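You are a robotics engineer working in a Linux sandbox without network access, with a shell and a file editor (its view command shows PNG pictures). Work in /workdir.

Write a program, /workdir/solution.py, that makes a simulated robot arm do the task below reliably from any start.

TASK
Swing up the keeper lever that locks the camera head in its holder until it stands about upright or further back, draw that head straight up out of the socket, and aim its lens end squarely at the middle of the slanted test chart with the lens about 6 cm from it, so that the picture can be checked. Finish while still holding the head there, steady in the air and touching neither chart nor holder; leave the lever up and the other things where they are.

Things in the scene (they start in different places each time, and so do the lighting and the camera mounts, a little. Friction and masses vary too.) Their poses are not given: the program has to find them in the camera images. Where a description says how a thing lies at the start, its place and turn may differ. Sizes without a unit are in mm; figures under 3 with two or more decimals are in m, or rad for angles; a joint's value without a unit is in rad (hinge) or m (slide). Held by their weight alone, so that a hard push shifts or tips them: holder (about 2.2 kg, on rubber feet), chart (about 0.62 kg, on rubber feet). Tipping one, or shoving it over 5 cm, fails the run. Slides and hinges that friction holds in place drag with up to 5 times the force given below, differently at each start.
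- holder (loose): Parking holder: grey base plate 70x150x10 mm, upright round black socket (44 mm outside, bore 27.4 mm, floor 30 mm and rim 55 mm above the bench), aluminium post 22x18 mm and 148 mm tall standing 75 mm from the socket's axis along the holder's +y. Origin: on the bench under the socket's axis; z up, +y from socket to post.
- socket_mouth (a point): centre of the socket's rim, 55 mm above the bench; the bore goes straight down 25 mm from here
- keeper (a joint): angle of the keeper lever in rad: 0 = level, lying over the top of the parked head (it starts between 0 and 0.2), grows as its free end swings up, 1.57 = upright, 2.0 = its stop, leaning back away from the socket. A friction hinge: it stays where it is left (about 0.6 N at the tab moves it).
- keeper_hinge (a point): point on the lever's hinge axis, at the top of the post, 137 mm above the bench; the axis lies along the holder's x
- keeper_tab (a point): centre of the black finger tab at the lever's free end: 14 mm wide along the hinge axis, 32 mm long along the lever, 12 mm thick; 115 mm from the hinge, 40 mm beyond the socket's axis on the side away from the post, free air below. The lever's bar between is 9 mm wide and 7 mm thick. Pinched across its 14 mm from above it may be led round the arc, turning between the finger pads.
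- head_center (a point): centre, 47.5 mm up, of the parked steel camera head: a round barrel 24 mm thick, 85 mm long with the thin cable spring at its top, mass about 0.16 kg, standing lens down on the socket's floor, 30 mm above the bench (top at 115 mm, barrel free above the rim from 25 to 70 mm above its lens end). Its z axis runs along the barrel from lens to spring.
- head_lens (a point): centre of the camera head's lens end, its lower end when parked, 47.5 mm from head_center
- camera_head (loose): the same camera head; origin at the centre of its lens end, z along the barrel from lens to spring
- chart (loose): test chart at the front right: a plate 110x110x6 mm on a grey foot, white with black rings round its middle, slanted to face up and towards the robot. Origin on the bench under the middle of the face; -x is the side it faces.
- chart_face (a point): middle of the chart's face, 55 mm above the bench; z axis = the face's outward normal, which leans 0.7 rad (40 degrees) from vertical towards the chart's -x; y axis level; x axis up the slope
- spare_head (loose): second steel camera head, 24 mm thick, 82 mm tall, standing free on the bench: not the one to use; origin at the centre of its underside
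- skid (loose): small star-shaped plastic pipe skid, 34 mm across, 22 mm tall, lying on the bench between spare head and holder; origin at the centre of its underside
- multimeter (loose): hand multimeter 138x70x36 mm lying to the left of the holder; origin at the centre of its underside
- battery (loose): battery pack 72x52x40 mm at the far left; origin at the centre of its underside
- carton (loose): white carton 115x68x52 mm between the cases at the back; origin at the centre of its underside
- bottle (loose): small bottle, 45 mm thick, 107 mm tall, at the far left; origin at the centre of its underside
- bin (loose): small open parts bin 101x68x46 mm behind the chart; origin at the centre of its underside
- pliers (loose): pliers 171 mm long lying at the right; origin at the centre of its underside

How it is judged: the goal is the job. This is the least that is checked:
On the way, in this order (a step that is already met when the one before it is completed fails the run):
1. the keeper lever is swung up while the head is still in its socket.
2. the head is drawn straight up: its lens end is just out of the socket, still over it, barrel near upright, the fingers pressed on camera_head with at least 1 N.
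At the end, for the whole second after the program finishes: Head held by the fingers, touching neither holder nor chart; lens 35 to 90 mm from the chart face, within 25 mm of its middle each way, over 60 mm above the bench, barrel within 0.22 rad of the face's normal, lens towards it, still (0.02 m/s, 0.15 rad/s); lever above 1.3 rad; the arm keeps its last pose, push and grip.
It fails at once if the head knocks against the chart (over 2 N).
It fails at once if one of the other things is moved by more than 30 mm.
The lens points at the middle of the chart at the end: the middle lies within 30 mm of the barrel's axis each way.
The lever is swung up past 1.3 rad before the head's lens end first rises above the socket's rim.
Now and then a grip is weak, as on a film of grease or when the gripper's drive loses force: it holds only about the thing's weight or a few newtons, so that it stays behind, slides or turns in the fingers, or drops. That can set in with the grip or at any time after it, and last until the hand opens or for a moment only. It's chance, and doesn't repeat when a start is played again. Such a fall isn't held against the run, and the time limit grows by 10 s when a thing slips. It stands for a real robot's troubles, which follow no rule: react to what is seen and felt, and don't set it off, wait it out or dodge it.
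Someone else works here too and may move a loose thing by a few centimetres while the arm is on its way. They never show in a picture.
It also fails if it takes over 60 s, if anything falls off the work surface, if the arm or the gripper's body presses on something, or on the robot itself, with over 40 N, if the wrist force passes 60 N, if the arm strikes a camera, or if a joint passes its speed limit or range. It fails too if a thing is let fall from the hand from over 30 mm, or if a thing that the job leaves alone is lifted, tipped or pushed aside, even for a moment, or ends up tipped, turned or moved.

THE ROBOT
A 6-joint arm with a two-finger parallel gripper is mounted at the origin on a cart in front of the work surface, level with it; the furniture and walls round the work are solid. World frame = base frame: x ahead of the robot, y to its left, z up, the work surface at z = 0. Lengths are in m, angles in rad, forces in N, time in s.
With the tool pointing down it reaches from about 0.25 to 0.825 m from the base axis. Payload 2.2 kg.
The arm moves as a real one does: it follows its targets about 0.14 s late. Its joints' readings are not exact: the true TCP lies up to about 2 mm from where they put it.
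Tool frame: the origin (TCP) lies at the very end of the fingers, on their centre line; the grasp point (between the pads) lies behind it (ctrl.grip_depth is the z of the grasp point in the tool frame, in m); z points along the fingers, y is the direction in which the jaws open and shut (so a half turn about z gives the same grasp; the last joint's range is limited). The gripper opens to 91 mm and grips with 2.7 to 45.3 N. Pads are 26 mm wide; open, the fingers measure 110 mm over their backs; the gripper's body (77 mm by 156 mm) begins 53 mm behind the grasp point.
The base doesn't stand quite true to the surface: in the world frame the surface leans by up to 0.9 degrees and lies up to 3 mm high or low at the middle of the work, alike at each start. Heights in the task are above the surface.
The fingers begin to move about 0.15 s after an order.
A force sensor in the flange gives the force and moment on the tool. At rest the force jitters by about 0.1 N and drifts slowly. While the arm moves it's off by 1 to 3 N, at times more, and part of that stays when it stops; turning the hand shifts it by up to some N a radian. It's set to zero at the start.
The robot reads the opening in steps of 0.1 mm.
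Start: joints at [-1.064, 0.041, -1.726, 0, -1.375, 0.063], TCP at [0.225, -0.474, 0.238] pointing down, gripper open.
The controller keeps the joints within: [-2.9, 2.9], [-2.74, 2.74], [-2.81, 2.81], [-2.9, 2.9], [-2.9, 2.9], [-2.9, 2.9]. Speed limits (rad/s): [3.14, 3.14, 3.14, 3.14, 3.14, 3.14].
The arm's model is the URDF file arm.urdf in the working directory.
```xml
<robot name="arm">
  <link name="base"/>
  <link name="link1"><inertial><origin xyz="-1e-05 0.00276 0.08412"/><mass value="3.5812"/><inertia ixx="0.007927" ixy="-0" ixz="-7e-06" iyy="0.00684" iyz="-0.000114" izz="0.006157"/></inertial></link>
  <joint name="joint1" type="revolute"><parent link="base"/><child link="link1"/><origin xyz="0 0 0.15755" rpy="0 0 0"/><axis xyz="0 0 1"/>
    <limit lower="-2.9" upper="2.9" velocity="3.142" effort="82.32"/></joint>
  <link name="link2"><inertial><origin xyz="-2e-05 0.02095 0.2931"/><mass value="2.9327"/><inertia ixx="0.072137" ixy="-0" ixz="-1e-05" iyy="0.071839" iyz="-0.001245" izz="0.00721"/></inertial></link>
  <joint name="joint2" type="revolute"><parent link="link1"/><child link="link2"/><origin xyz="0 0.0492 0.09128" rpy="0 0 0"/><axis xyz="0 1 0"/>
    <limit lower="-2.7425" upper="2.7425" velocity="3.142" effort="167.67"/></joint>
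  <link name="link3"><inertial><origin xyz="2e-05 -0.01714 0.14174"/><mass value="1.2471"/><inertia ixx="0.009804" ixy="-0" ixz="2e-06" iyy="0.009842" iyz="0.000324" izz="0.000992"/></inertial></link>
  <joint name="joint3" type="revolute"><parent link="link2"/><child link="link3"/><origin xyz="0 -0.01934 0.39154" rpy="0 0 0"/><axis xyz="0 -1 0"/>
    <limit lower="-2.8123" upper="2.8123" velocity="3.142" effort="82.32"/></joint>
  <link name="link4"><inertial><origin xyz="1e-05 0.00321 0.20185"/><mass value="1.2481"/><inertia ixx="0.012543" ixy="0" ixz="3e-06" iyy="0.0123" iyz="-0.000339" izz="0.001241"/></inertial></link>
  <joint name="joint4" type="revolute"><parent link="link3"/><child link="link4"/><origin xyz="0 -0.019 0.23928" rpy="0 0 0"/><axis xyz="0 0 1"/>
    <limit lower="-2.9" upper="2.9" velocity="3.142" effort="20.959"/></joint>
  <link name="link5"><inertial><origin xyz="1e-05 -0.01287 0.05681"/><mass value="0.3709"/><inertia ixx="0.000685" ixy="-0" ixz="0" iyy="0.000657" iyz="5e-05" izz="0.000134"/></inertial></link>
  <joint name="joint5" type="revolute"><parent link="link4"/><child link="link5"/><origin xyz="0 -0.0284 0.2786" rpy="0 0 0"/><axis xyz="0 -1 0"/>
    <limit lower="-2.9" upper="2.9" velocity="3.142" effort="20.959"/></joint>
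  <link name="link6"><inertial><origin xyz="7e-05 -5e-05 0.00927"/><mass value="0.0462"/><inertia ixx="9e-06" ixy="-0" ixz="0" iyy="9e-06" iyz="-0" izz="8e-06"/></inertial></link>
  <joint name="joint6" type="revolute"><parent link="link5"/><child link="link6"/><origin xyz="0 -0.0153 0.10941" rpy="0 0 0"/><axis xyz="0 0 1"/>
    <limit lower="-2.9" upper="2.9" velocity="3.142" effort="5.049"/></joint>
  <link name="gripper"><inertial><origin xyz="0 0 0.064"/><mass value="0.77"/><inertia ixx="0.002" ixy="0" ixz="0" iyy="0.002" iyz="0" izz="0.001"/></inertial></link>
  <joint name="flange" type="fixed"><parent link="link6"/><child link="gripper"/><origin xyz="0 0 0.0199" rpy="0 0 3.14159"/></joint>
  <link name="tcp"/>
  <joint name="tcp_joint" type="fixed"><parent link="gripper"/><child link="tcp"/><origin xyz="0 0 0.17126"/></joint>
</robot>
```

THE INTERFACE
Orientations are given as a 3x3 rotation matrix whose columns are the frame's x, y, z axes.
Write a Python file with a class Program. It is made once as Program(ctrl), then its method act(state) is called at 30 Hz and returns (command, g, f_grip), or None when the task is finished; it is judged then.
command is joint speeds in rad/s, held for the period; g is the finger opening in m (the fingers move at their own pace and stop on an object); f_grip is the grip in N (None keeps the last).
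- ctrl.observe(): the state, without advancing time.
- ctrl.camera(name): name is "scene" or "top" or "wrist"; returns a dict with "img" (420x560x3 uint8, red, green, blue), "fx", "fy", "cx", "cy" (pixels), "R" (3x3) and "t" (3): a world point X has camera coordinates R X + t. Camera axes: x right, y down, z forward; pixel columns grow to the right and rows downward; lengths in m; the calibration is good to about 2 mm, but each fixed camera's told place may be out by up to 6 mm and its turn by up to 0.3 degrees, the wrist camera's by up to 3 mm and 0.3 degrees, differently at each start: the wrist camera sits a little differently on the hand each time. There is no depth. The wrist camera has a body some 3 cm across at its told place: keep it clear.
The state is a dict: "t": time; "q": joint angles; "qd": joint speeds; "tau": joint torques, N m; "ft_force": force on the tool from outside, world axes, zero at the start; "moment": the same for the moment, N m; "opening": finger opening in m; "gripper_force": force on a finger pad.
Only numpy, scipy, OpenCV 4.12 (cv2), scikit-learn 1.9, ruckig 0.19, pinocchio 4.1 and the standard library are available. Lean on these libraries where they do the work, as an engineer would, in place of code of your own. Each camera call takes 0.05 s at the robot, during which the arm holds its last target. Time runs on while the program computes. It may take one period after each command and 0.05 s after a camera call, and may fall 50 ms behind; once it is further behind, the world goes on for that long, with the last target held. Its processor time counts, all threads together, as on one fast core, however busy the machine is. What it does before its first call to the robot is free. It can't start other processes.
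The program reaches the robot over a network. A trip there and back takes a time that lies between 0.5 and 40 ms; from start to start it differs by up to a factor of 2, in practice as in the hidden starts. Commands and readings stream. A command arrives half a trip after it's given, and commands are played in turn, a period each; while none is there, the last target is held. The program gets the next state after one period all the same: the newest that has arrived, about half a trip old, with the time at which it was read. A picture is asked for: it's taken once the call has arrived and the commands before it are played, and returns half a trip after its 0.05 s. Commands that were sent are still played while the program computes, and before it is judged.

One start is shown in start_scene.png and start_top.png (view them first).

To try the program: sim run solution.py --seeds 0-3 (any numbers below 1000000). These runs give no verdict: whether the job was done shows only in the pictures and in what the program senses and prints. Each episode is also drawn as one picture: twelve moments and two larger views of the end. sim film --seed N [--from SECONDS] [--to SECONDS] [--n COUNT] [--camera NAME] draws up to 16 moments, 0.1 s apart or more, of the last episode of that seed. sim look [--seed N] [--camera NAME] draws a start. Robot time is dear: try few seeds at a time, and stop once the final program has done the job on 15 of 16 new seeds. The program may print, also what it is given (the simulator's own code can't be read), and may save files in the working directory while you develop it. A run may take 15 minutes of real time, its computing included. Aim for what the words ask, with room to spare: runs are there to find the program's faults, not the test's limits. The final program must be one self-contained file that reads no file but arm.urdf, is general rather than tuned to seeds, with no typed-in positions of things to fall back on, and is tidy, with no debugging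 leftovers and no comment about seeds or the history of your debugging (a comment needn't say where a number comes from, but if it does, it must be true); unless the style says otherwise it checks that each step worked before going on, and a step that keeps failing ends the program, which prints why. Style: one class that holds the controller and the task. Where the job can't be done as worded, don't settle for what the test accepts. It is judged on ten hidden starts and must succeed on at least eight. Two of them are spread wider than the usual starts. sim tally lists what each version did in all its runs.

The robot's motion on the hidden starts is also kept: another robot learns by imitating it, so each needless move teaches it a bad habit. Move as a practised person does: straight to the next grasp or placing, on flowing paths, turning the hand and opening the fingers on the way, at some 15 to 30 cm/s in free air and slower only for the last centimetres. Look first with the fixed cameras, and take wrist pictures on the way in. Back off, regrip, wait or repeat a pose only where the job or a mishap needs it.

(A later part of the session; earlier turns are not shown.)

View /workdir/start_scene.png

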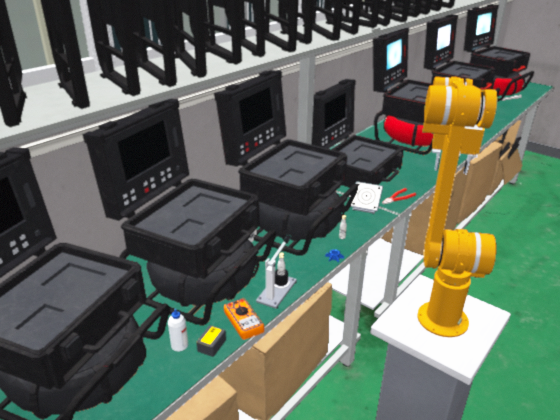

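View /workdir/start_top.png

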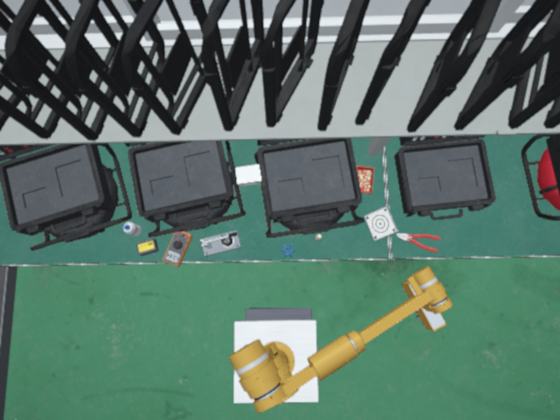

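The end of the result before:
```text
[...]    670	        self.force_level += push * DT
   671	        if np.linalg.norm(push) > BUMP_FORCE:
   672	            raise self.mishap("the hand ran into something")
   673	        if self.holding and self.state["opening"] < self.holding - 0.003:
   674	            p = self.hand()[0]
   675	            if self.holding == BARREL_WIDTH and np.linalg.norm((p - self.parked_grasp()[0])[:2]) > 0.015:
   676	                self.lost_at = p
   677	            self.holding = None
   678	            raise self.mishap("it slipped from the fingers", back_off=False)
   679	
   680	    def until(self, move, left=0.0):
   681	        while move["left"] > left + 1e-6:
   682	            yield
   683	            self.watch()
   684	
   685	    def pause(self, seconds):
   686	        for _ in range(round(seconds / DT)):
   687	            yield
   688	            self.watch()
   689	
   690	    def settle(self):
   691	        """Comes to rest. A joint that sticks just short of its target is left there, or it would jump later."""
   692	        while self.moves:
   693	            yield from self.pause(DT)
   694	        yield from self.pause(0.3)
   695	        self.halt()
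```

```bash
cd /workdir && sed -n 293,442p solution.py; cat dev/dbg.py
```

```text
        yield from self.grasp(self.tab_grasp, self.look_at_holder, TAB_WIDTH, TAB_GRIP, speed=0.13)
        start, R = self.poses[holder_model][6], frame(self.poses[holder_model])
        arc = self.follow(lambda s: R @ (tab_point(start + s * (LEVER_UP - start)) - tab_point(start)),
                          np.zeros(3), TAB_RADIUS * abs(LEVER_UP - start), speed=0.2, accel=0.6)
        yield from self.until(arc, 0.001)
        self.holding, self.opening = None, JAWS_OPEN
        self.poses[holder_model][6] = self.holder_in_scene[6] = LEVER_UP
        yield from self.pause(0.1)

    def show_head(self, retry):
        if not self.holding:
            yield from self.draw_head() if self.lost_at is None else self.pick_up_head()
        yield from self.aim_head()

    def draw_head(self):
        yield from self.grasp(self.parked_grasp, self.look_at_holder, BARREL_WIDTH, HEAD_GRIP, speed=0.2)
        self.poses[held_model] = np.zeros(6)
        seat, R = self.goal
        lift = self.go(seat - (CARRY_HEIGHT - seat[2]) * R[:, 2], speed=0.18, accel=0.5)
        weak_for = 0
        for _ in self.until(lift, 0.04):
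            weak_for = weak_for + DT if self.state["gripper_force"] < WEAK_GRIP else 0
            if weak_for > 0.09 and self.hand()[0][2] - seat[2] < SOCKET_DEPTH - 0.005:
                self.halt()
                yield from self.until(self.go(seat, R, speed=0.06))
                self.holding = None
                raise self.mishap("the grip went weak, so the head was set back", back_off=False)
            yield

    def pick_up_head(self):
        spot = np.r_[self.lost_at[:2], self.poses[holder_model][2]]
        self.go(spot + (-0.12, 0, 0.26), rot(-0.35 * Y) @ FLIP)
        yield from self.settle()
        view = self.picture("wrist")
        yield from self.locate(chart_model, view)
        if not self.find_fallen(spot, view):
            raise self.mishap("the fallen head is not to be seen", back_off=False)
        yield from self.grasp(self.fallen_grasp, lambda: self.locate(head_model, self.picture("wrist")),
                              BARREL_WIDTH, HEAD_GRIP, speed=0.15)
        (p, R), head = self.goal, self.poses[head_model]
        axis = (R @ FLIP).T @ frame(head)[:, 2]
        self.poses[held_model] = np.r_[0, 0, head[2] - p[2] - GRIP_DEPTH, 0, 0, np.arctan2(axis[0], axis[2])]

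    def aim_head(self):
        if self.goal[0][2] < CARRY_HEIGHT - 0.02:
            yield from self.until(self.go(np.r_[self.goal[0][:2], CARRY_HEIGHT], speed=0.18, accel=0.5), 0.04)
        twist = self.choose_twist()

        def standing_off():
            p, R = self.aim_pose(LENS_DISTANCE + 0.04, twist)
            return p + 0.02 * Z, R

        p, R = standing_off()
        bow = min(0, CARRY_LANE - (p[0] + self.goal[0][0]) / 2) * X
        carry = self.go(p, R, speed=0.27, accel=0.5, bow=bow)
        yield from self.until(carry, 0.075)
        yield from self.look_ahead()
        self.go(*standing_off())
        yield from self.until(carry, 0.025)
        approach = self.go(*self.aim_pose(LENS_DISTANCE, twist), speed=0.11, accel=0.4)
        yield from self.until(approach, 0.025)
        yield from self.look_ahead()
        for _ in range(ATTEMPTS):
            self.go(*self.aim_pose(LENS_DISTANCE, twist), speed=0.11, accel=0.4)
            yield from self.settle()
            slid = yield from self.look_ahead()
            distance, offset, angle = self.aim_error()
            if abs(distance - LENS_DISTANCE) < 0.008 and offset < 0.008 and angle < 0.08 and not slid:
                return
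        raise self.mishap("the head will not stay aimed")

    def grasp(self, target, look, width, force, speed):
        """Curves down from the hand's height onto the target, looking once more on the way, and grips."""
        p, R = target()
        height = self.goal[0][2] - p[2]
        self.go(p + height * Z, R)
        while np.linalg.norm((self.commanded - p)[:2]) > np.clip(0.6 * height - 0.005, 0.003, 0.055):
            yield from self.pause(DT)
        down = self.go(p, speed=speed, accel=0.5)
        if height > 0.05:
            yield from self.until(down, 0.55 * height)
            yield from look()
            p, R = target()
            if np.linalg.norm((p - self.goal[0])[:2]) > 0.008:
                self.halt()
                yield from self.until(self.go(np.r_[p[:2], self.goal[0][2]], R), 0.003)
                down = self.go(p, speed=speed, accel=0.5)
            else:
                self.go(p, R)
        # The fingers start late and need time to close, the more so on something thin.
        while np.linalg.norm(self.commanded - p) > (0.01 if width == TAB_WIDTH else 0.003):
            yield from self.pause(DT)
        yield from self.close_on(width, force)

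    def close_on(self, width, force):
        """Grips, checks the width, and gives way sideways if the thing is wedged off centre."""
        self.opening, self.grip = 0.0, force
        for _ in range(round(1.5 / DT)):
            yield
            opening, pressing = self.state["opening"], self.state["gripper_force"] > 2
            if opening < width - 0.003 or (pressing and not width + 0.002 < opening < width + 0.012):
                break
        if abs(opening - width) > 0.003:
            if width == BARREL_WIDTH and opening < width:
                self.lost_at = self.goal[0]
            raise self.mishap(f"the fingers found nothing {1000 * width:.0f} mm wide")
        self.holding = width
        yield
        push, (p, R) = self.state["ft_force"] - self.force_level, self.goal
        if np.linalg.norm(push) > WEDGE_FORCE:
            self.go(p + R[:, 1] * (push @ R[:, 1]) / SIDE_STIFFNESS)
            self.force_level += push / 2

    # ---- Where the hand should be

    def over_holder(self, point):
        """The hand upright at a point of the holder, jaws along the hinge, camera away from the post."""
        pose = self.poses[holder_model]
        R = frame(pose)
        return pose[:3] + R @ point, hand_frame(-R[:, 1], -R[:, 2])

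    def tab_grasp(self):
        return self.over_holder(tab_point(self.poses[holder_model][6]) - TAB_DEPTH * Z)

    def parked_grasp(self):
        return self.over_holder((SOCKET_FLOOR + LENS - GRIP_DEPTH) * Z)

    def fallen_grasp(self):
        """From above; a lying head is taken with the camera over its lens if the last joint turns that far."""
        head = self.poses[head_model]
        axis = frame(head)[:, 2]
        if axis[2] > 0.7:
            return head[:3] - GRIP_DEPTH * Z, hand_frame(-Y, -Z)
        to_lens = -np.r_[axis[:2], 0] / np.linalg.norm(axis[:2])
        within_range = to_lens @ head[:3] > -0.8 * np.linalg.norm(head[:3])
        return head[:3] - 0.008 * Z, hand_frame(to_lens if within_range else -to_lens, -Z)

    def chart_face(self):
        pose = self.poses[chart_model]
        return pose[:3] + frame(pose) @ FACE, frame(pose) @ SLANT

    def aim_pose(self, distance, twist):
        middle, face = self.chart_face()
        held = self.poses[held_model]
        grip = face @ rot(twist * Z) @ frame(held).T
        return middle + (distance + LENS) * face[:, 2] - grip @ (held[:3] + GRIP_DEPTH * Z), grip @ FLIP

    def choose_twist(self):
        """The hand's turn about the barrel: a short one, within reach, in which the head leans on a pad."""
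        level = self.chart_face()[1][:, 1]
import sys,os,pickle,time,json
import numpy as np
np.set_printoptions(precision=4,suppress=True,linewidth=170)
src=open('/workdir/solution.py').read()
import types; S=types.ModuleType('S'); exec(compile(src,'solution.py','exec'),S.__dict__)
cur={}
_r=S.refine
def refine(model,*a):
    r=_r(model,*a); print(f"  {cur.get('t',0):.2f} {model.__name__} n={len(a[3])} {r[0]} {r[1]:.2f} {r[2]}"); return r
S.refine=refine
class Program(S.Program):
    def __init__(s,c):
        super().__init__(c); s.log=[]; s.views=[]
    def picture(s,name,*a,**k):
        v=super().picture(name,*a,**k); s.views.append((name,s.state['t'],v)); return v
    def inject(s,r): return r
    def act(s,st):
        t=time.process_time(); cur['t']=st['t']
        try: r=super().act(st)
        except Exception:
            import traceback; print(traceback.format_exc()); r=None
        s.log.append((st,s.q.copy(),s.opening,time.process_time()-t))
        if r is None:
            s.tail=getattr(s,'tail',[])+[st]
            if len(s.tail)<36: return np.zeros(6),s.opening,s.grip
            V=np.array([S.pin.computeFrameJacobian(s.arm,s.data,x['q'],s.tcp,S.pin.LOCAL)@x['qd'] for x in s.tail])
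            Q=[s.forward(x['q']) for x in s.tail]
            print('tail: v',max(np.linalg.norm(a[0]-b[0]+.04*(a[1]-b[1])[:,2])*30 for a,b in zip(Q,Q[1:])).round(4),'w',np.linalg.norm(V[:,3:],axis=1).max().round(3))
            for n in('scene','top'): s.picture(n)
            i=0
            while True:
                try: f=open(f'/workdir/dev/r{i}.pkl','xb'); break
                except FileExistsError: i+=1
            pickle.dump(dict(log=s.log,views=[(n,t,{k:x for k,x in v.items() if k!='white'}) for n,t,v in s.views],poses={k.__name__:v for k,v in s.poses.items()}),f); f.close(); print('log',i,st['q'].round(2))
            return None
        return s.inject(r)
```

```bash
cd /workdir && sim run solution.py --seeds 200-207 2>&1 | tail -80
```

```text
seed 200: ran (13.91 s, 0.61 s of it while the program computed)
  peaks (forces smoothed over 0.04 s; joint_speed as a share of its limit): {'wrist_N': 8.74, 'joint_speed': 0.4}
  printed:
    Done: lens 58 mm from the chart, 1 mm off its middle, 0.00 rad off square.
seed 201: ran (12.77 s, 0.57 s of it while the program computed)
  peaks (forces smoothed over 0.04 s; joint_speed as a share of its limit): {'wrist_N': 8.03, 'joint_speed': 0.35}
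  printed:
    Done: lens 58 mm from the chart, 3 mm off its middle, 0.00 rad off square.
seed 202: ran (13.79 s, 0.56 s of it while the program computed)
  peaks (forces smoothed over 0.04 s; joint_speed as a share of its limit): {'wrist_N': 9.93, 'joint_speed': 0.37}
  printed:
    Done: lens 58 mm from the chart, 2 mm off its middle, 0.00 rad off square.
seed 203: ran (14.0 s, 0.61 s of it while the program computed)
  peaks (forces smoothed over 0.04 s; joint_speed as a share of its limit): {'wrist_N': 10.26, 'joint_speed': 0.39}; upsets: ['chart was moved 23 mm at 11.3 s']
  printed:
    Done: lens 59 mm from the chart, 1 mm off its middle, 0.00 rad off square.
seed 204: ran (13.92 s, 0.57 s of it while the program computed)
  peaks (forces smoothed over 0.04 s; joint_speed as a share of its limit): {'wrist_N': 8.97, 'joint_speed': 0.3}
  printed:
    Done: lens 60 mm from the chart, 4 mm off its middle, 0.01 rad off square.
seed 205: ran (14.59 s, 0.58 s of it while the program computed)
  peaks (forces smoothed over 0.04 s; joint_speed as a share of its limit): {'wrist_N': 9.62, 'joint_speed': 0.29}; upsets: ['chart was moved 21 mm at 11.6 s']
  printed:
    Done: lens 58 mm from the chart, 1 mm off its middle, 0.00 rad off square.
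seed 206: ran (13.47 s, 0.47 s of it while the program computed)
  peaks (forces smoothed over 0.04 s; joint_speed as a share of its limit): {'wrist_N': 10.11, 'joint_speed': 0.41}; upsets: ['chart was moved 22 mm at 10.8 s']
  printed:
    Done: lens 60 mm from the chart, 1 mm off its middle, 0.00 rad off square.
seed 207: ran (13.47 s, 0.55 s of it while the program computed)
  peaks (forces smoothed over 0.04 s; joint_speed as a share of its limit): {'wrist_N': 9.44, 'joint_speed': 0.34}; upsets: ['chart was moved 16 mm at 10.4 s']
  printed:
    Done: lens 60 mm from the chart, 2 mm off its middle, 0.00 rad off square.
seed 200 drawn, picture: /workdir/pics/film_64_200.png
seed 201 drawn, picture: /workdir/pics/film_64_201.png
seed 202 drawn, picture: /workdir/pics/film_64_202.png
seed 203 drawn, picture: /workdir/pics/film_64_203.png
seed 204 drawn, picture: /workdir/pics/film_64_204.png
seed 205 drawn, picture: /workdir/pics/film_64_205.png
seed 206 drawn, picture: /workdir/pics/film_64_206.png
seed 207 drawn, picture: /workdir/pics/film_64_207.png
8 run
```

```bash
cd /workdir && sim run solution.py --seeds 208-215 2>&1 | tail -80
```

View /workdir/pics/film_64_203.png

```text
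seed 208: ran (13.91 s, 0.55 s of it while the program computed)
  peaks (forces smoothed over 0.04 s; joint_speed as a share of its limit): {'wrist_N': 8.6, 'joint_speed': 0.29}
  printed:
    Done: lens 59 mm from the chart, 1 mm off its middle, 0.00 rad off square.
seed 209: ran (13.07 s, 0.47 s of it while the program computed)
  peaks (forces smoothed over 0.04 s; joint_speed as a share of its limit): {'wrist_N': 10.59, 'joint_speed': 0.39}
  printed:
    Done: lens 60 mm from the chart, 2 mm off its middle, 0.00 rad off square.
seed 210: ran (14.16 s, 0.66 s of it while the program computed)
  peaks (forces smoothed over 0.04 s; joint_speed as a share of its limit): {'wrist_N': 8.46, 'joint_speed': 0.31}; upsets: ['chart was moved 23 mm at 11.1 s']
  printed:
    Done: lens 58 mm from the chart, 1 mm off its middle, 0.00 rad off square.
seed 211: ran (13.94 s, 0.47 s of it while the program computed)
  peaks (forces smoothed over 0.04 s; joint_speed as a share of its limit): {'wrist_N': 9.2, 'joint_speed': 0.33}; upsets: ['chart was moved 22 mm at 11.0 s']
  printed:
    Done: lens 58 mm from the chart, 2 mm off its middle, 0.00 rad off square.
seed 212: ran (13.73 s, 0.31 s of it while the program computed)
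  peaks (forces smoothed over 0.04 s; joint_speed as a share of its limit): {'wrist_N': 8.49, 'joint_speed': 0.37}
  printed:
    Done: lens 58 mm from the chart, 1 mm off its middle, 0.00 rad off square.
seed 213: ran (13.57 s, 0.57 s of it while the program computed)
  peaks (forces smoothed over 0.04 s; joint_speed as a share of its limit): {'wrist_N': 10.14, 'joint_speed': 0.33}
  printed:
    Done: lens 59 mm from the chart, 1 mm off its middle, 0.00 rad off square.
seed 214: ran (12.97 s, 0.47 s of it while the program computed)
  peaks (forces smoothed over 0.04 s; joint_speed as a share of its limit): {'wrist_N': 10.29, 'joint_speed': 0.34}; upsets: ['chart was moved 24 mm at 9.8 s']
  printed:
    Done: lens 60 mm from the chart, 2 mm off its middle, 0.00 rad off square.
seed 215: ran (13.9 s, 0.48 s of it while the program computed)
  peaks (forces smoothed over 0.04 s; joint_speed as a share of its limit): {'wrist_N': 9.12, 'joint_speed': 0.29}; upsets: ['chart was moved 25 mm at 10.6 s']
  printed:
    Done: lens 61 mm from the chart, 1 mm off its middle, 0.01 rad off square.
seed 208 drawn, picture: /workdir/pics/film_72_208.png
seed 209 drawn, picture: /workdir/pics/film_72_209.png
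seed 210 drawn, picture: /workdir/pics/film_72_210.png
seed 211 drawn, picture: /workdir/pics/film_72_211.png
seed 212 drawn, picture: /workdir/pics/film_72_212.png
seed 213 drawn, picture: /workdir/pics/film_72_213.png
seed 214 drawn, picture: /workdir/pics/film_72_214.png
seed 215 drawn, picture: /workdir/pics/film_72_215.png
8 run
```

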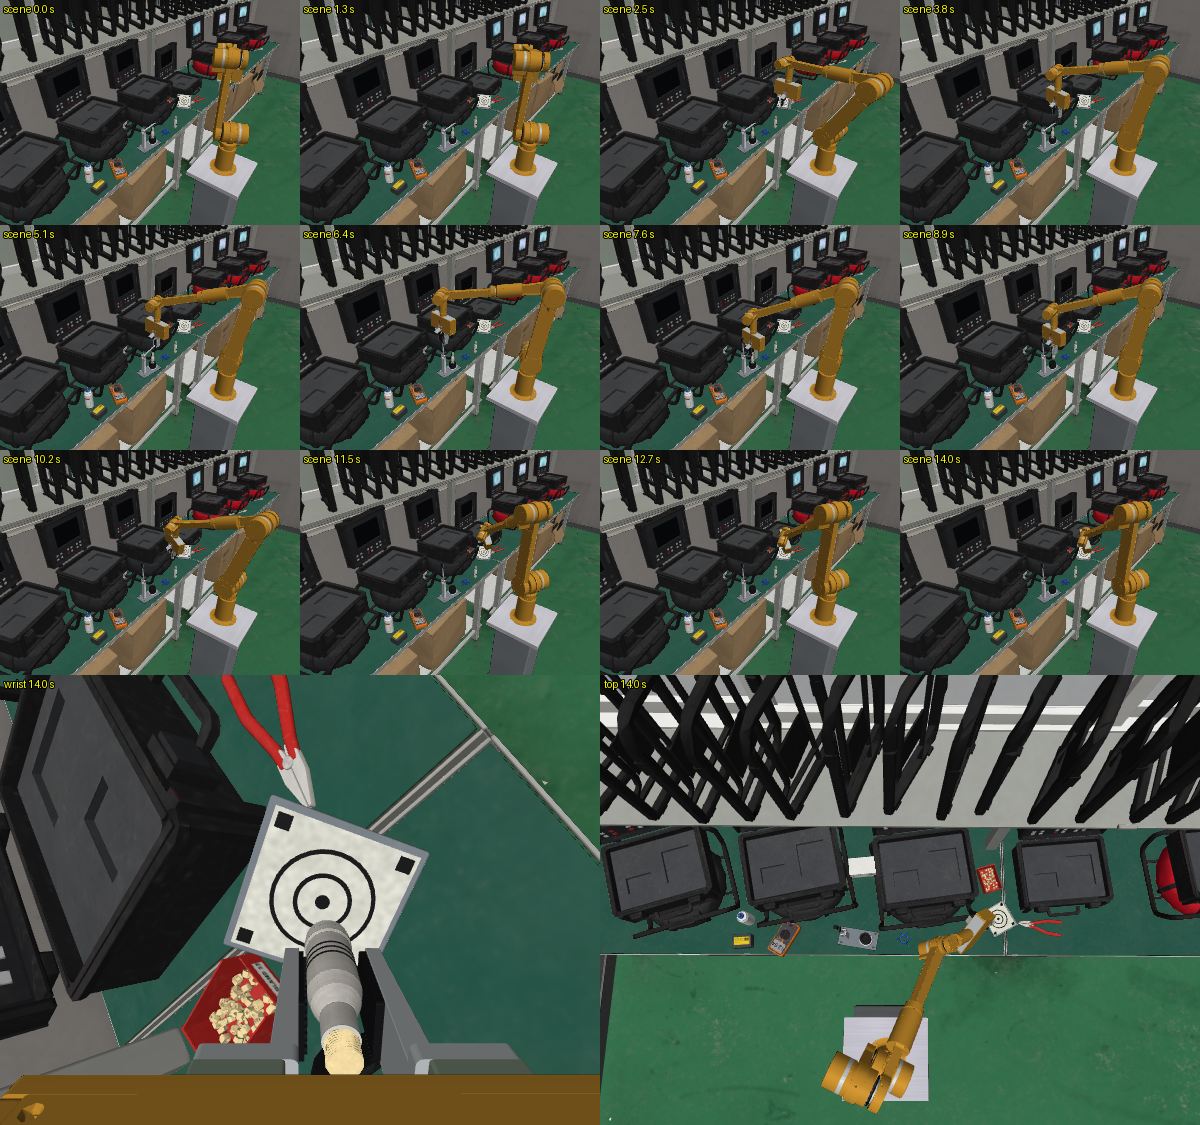

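```bash
cd /workdir && python3 -c "
import cv2,glob,numpy as np
fs=sorted(glob.glob('pics/film_64_2*.png')+glob.glob('pics/film_72_2*.png'),key=lambda f:f[-7:])
T=[]
for f in fs:
    im=cv2.imread(f); w=cv2.resize(im[675:,:600],(280,210),interpolation=cv2.INTER_AREA); s=cv2.resize(im[520:625,1010:1130],(210,210),interpolation=cv2.INTER_CUBIC)
    t=np.hstack([w,s]); cv2.putText(t,f[-7:-4],(5,200),0,.7,(0,255,255),2); T.append(t)
cv2.imwrite('dev/v.png',np.vstack([np.hstack(T[i:i+4]) for i in range(0,16,4)]))
"; sim tally | tail -40; grep -niE "seed|debug|todo" solution.py; awk 'length>120' solution.py | wc -l
```

View /workdir/dev/v.png

```text
versions 1-8: 41 runs
version 9, dev/c.py: 1 runs, on seeds 4; peak wrist force 10 N, highest fall 0 mm, largest shift of a thing to be left alone 0 mm
version 10, dev/d.py: 1 runs, on seeds 10; peak wrist force 25 N, highest fall 0 mm, largest shift of a thing to be left alone 0 mm
version 11, dev/touch2.py: 1 runs, on seeds 8; peak wrist force 26 N, highest fall 0 mm, largest shift of a thing to be left alone 0 mm
version 12, dev/touch3.py: 1 runs, on seeds 8; peak wrist force 65 N, highest fall 0 mm, largest shift of a thing to be left alone 0 mm
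version 13, dev/c.py: 1 runs, on seeds 1; peak wrist force 43 N, highest fall 0 mm, largest shift of a thing to be left alone 0 mm
version 14, dev/d.py: 1 runs, on seeds 10; peak wrist force 12 N, highest fall 0 mm, largest shift of a thing to be left alone 0 mm
version 15, dev/dbg.py: 4 runs, on seeds 108-111; peak wrist force 13 N, highest fall 0 mm, largest shift of a thing to be left alone 0 mm
version 16, dev/c.py: 1 runs, on seeds 1; peak wrist force 11 N, highest fall 0 mm, largest shift of a thing to be left alone 0 mm
version 17, dev/d.py: 2 runs, on seeds 2; peak wrist force 62 N, highest fall 0 mm, largest shift of a thing to be left alone 0 mm
version 18, dev/e.py: 1 runs, on seeds 3; peak wrist force 9 N, highest fall 0 mm, largest shift of a thing to be left alone 0 mm
version 19, dev/e.py: 1 runs, on seeds 3; peak wrist force 9 N, highest fall 0 mm, largest shift of a thing to be left alone 0 mm
version 20, solution.py as it stands: 16 runs, on seeds 200-215; peak wrist force 11 N, highest fall 0 mm, largest shift of a thing to be left alone 0 mm
0
```

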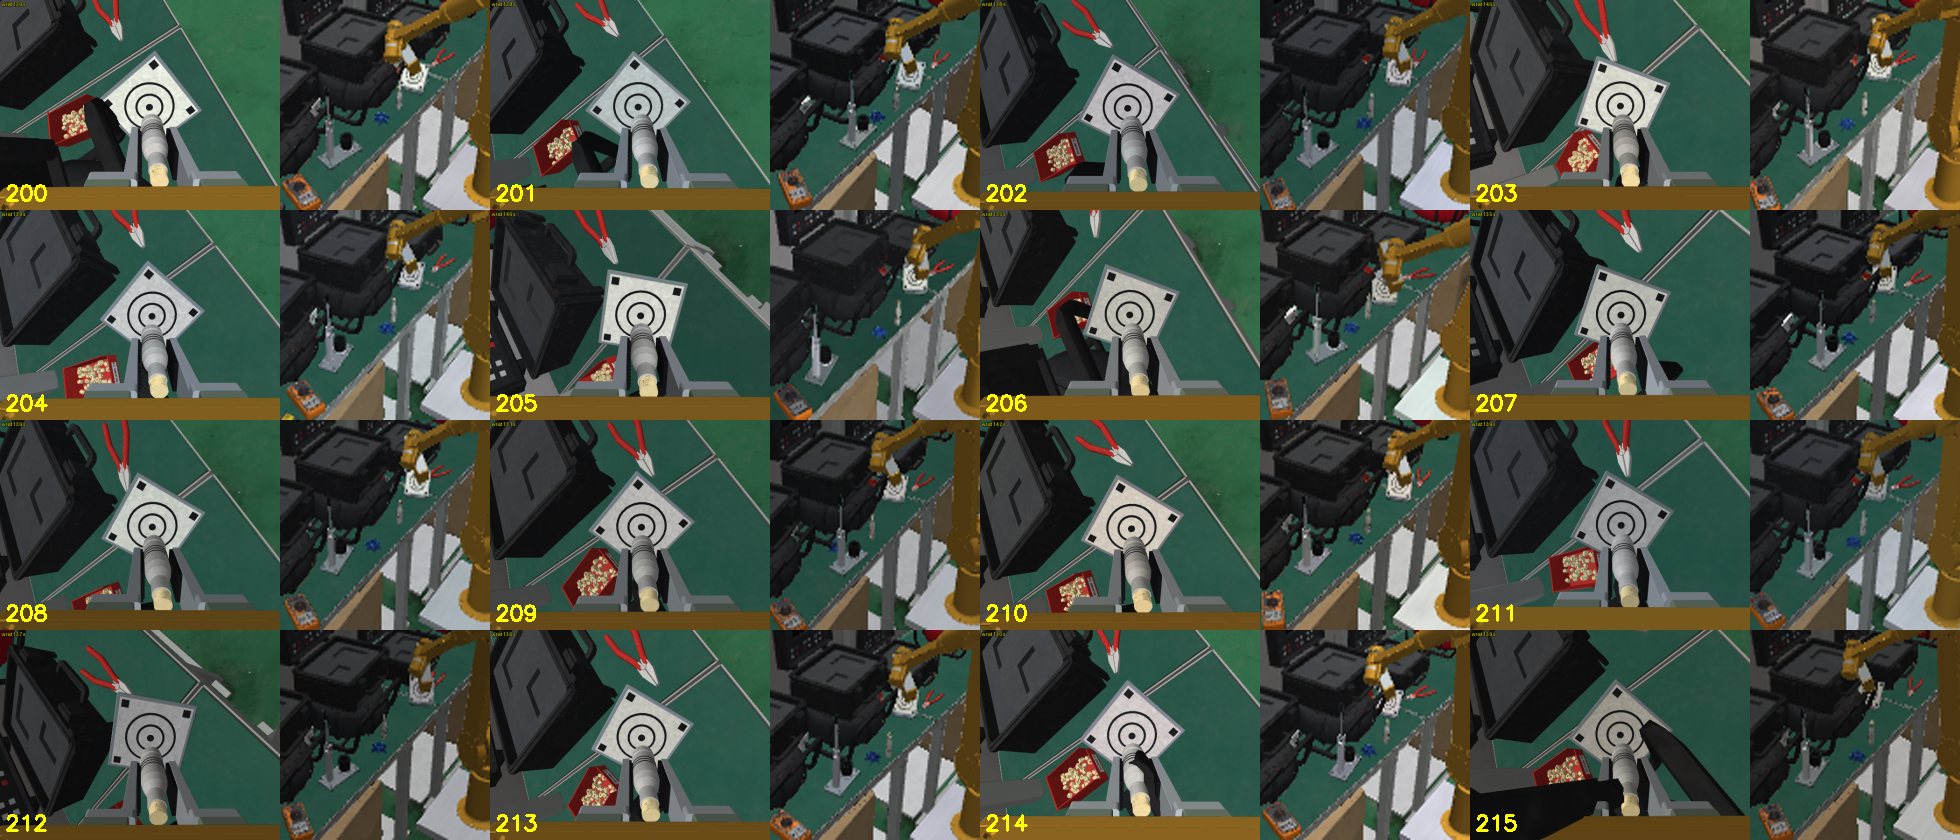

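View /workdir/pics/film_72_215.png

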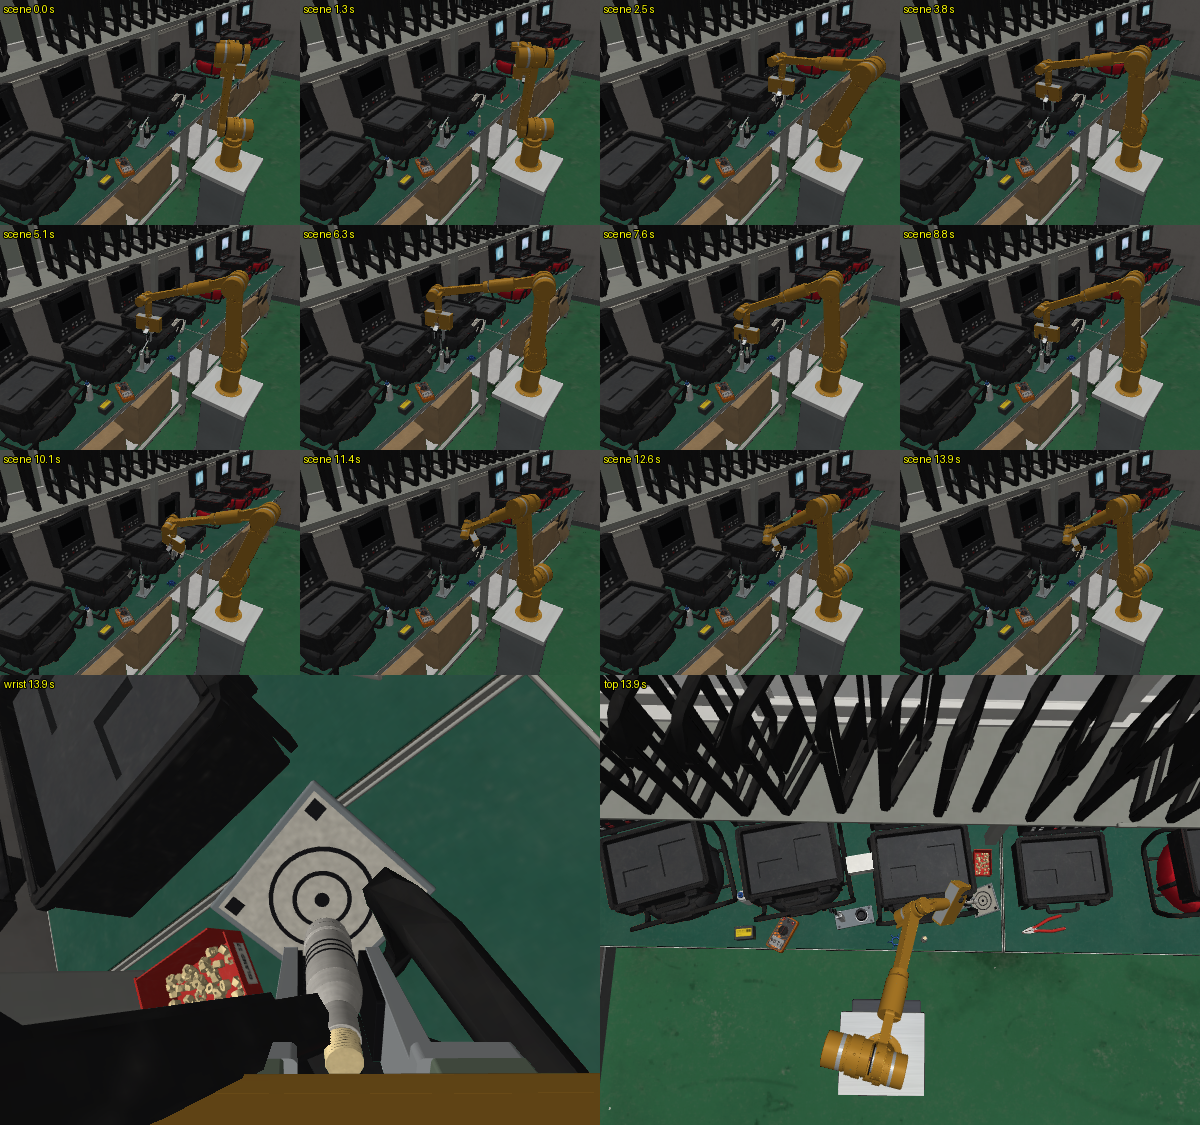

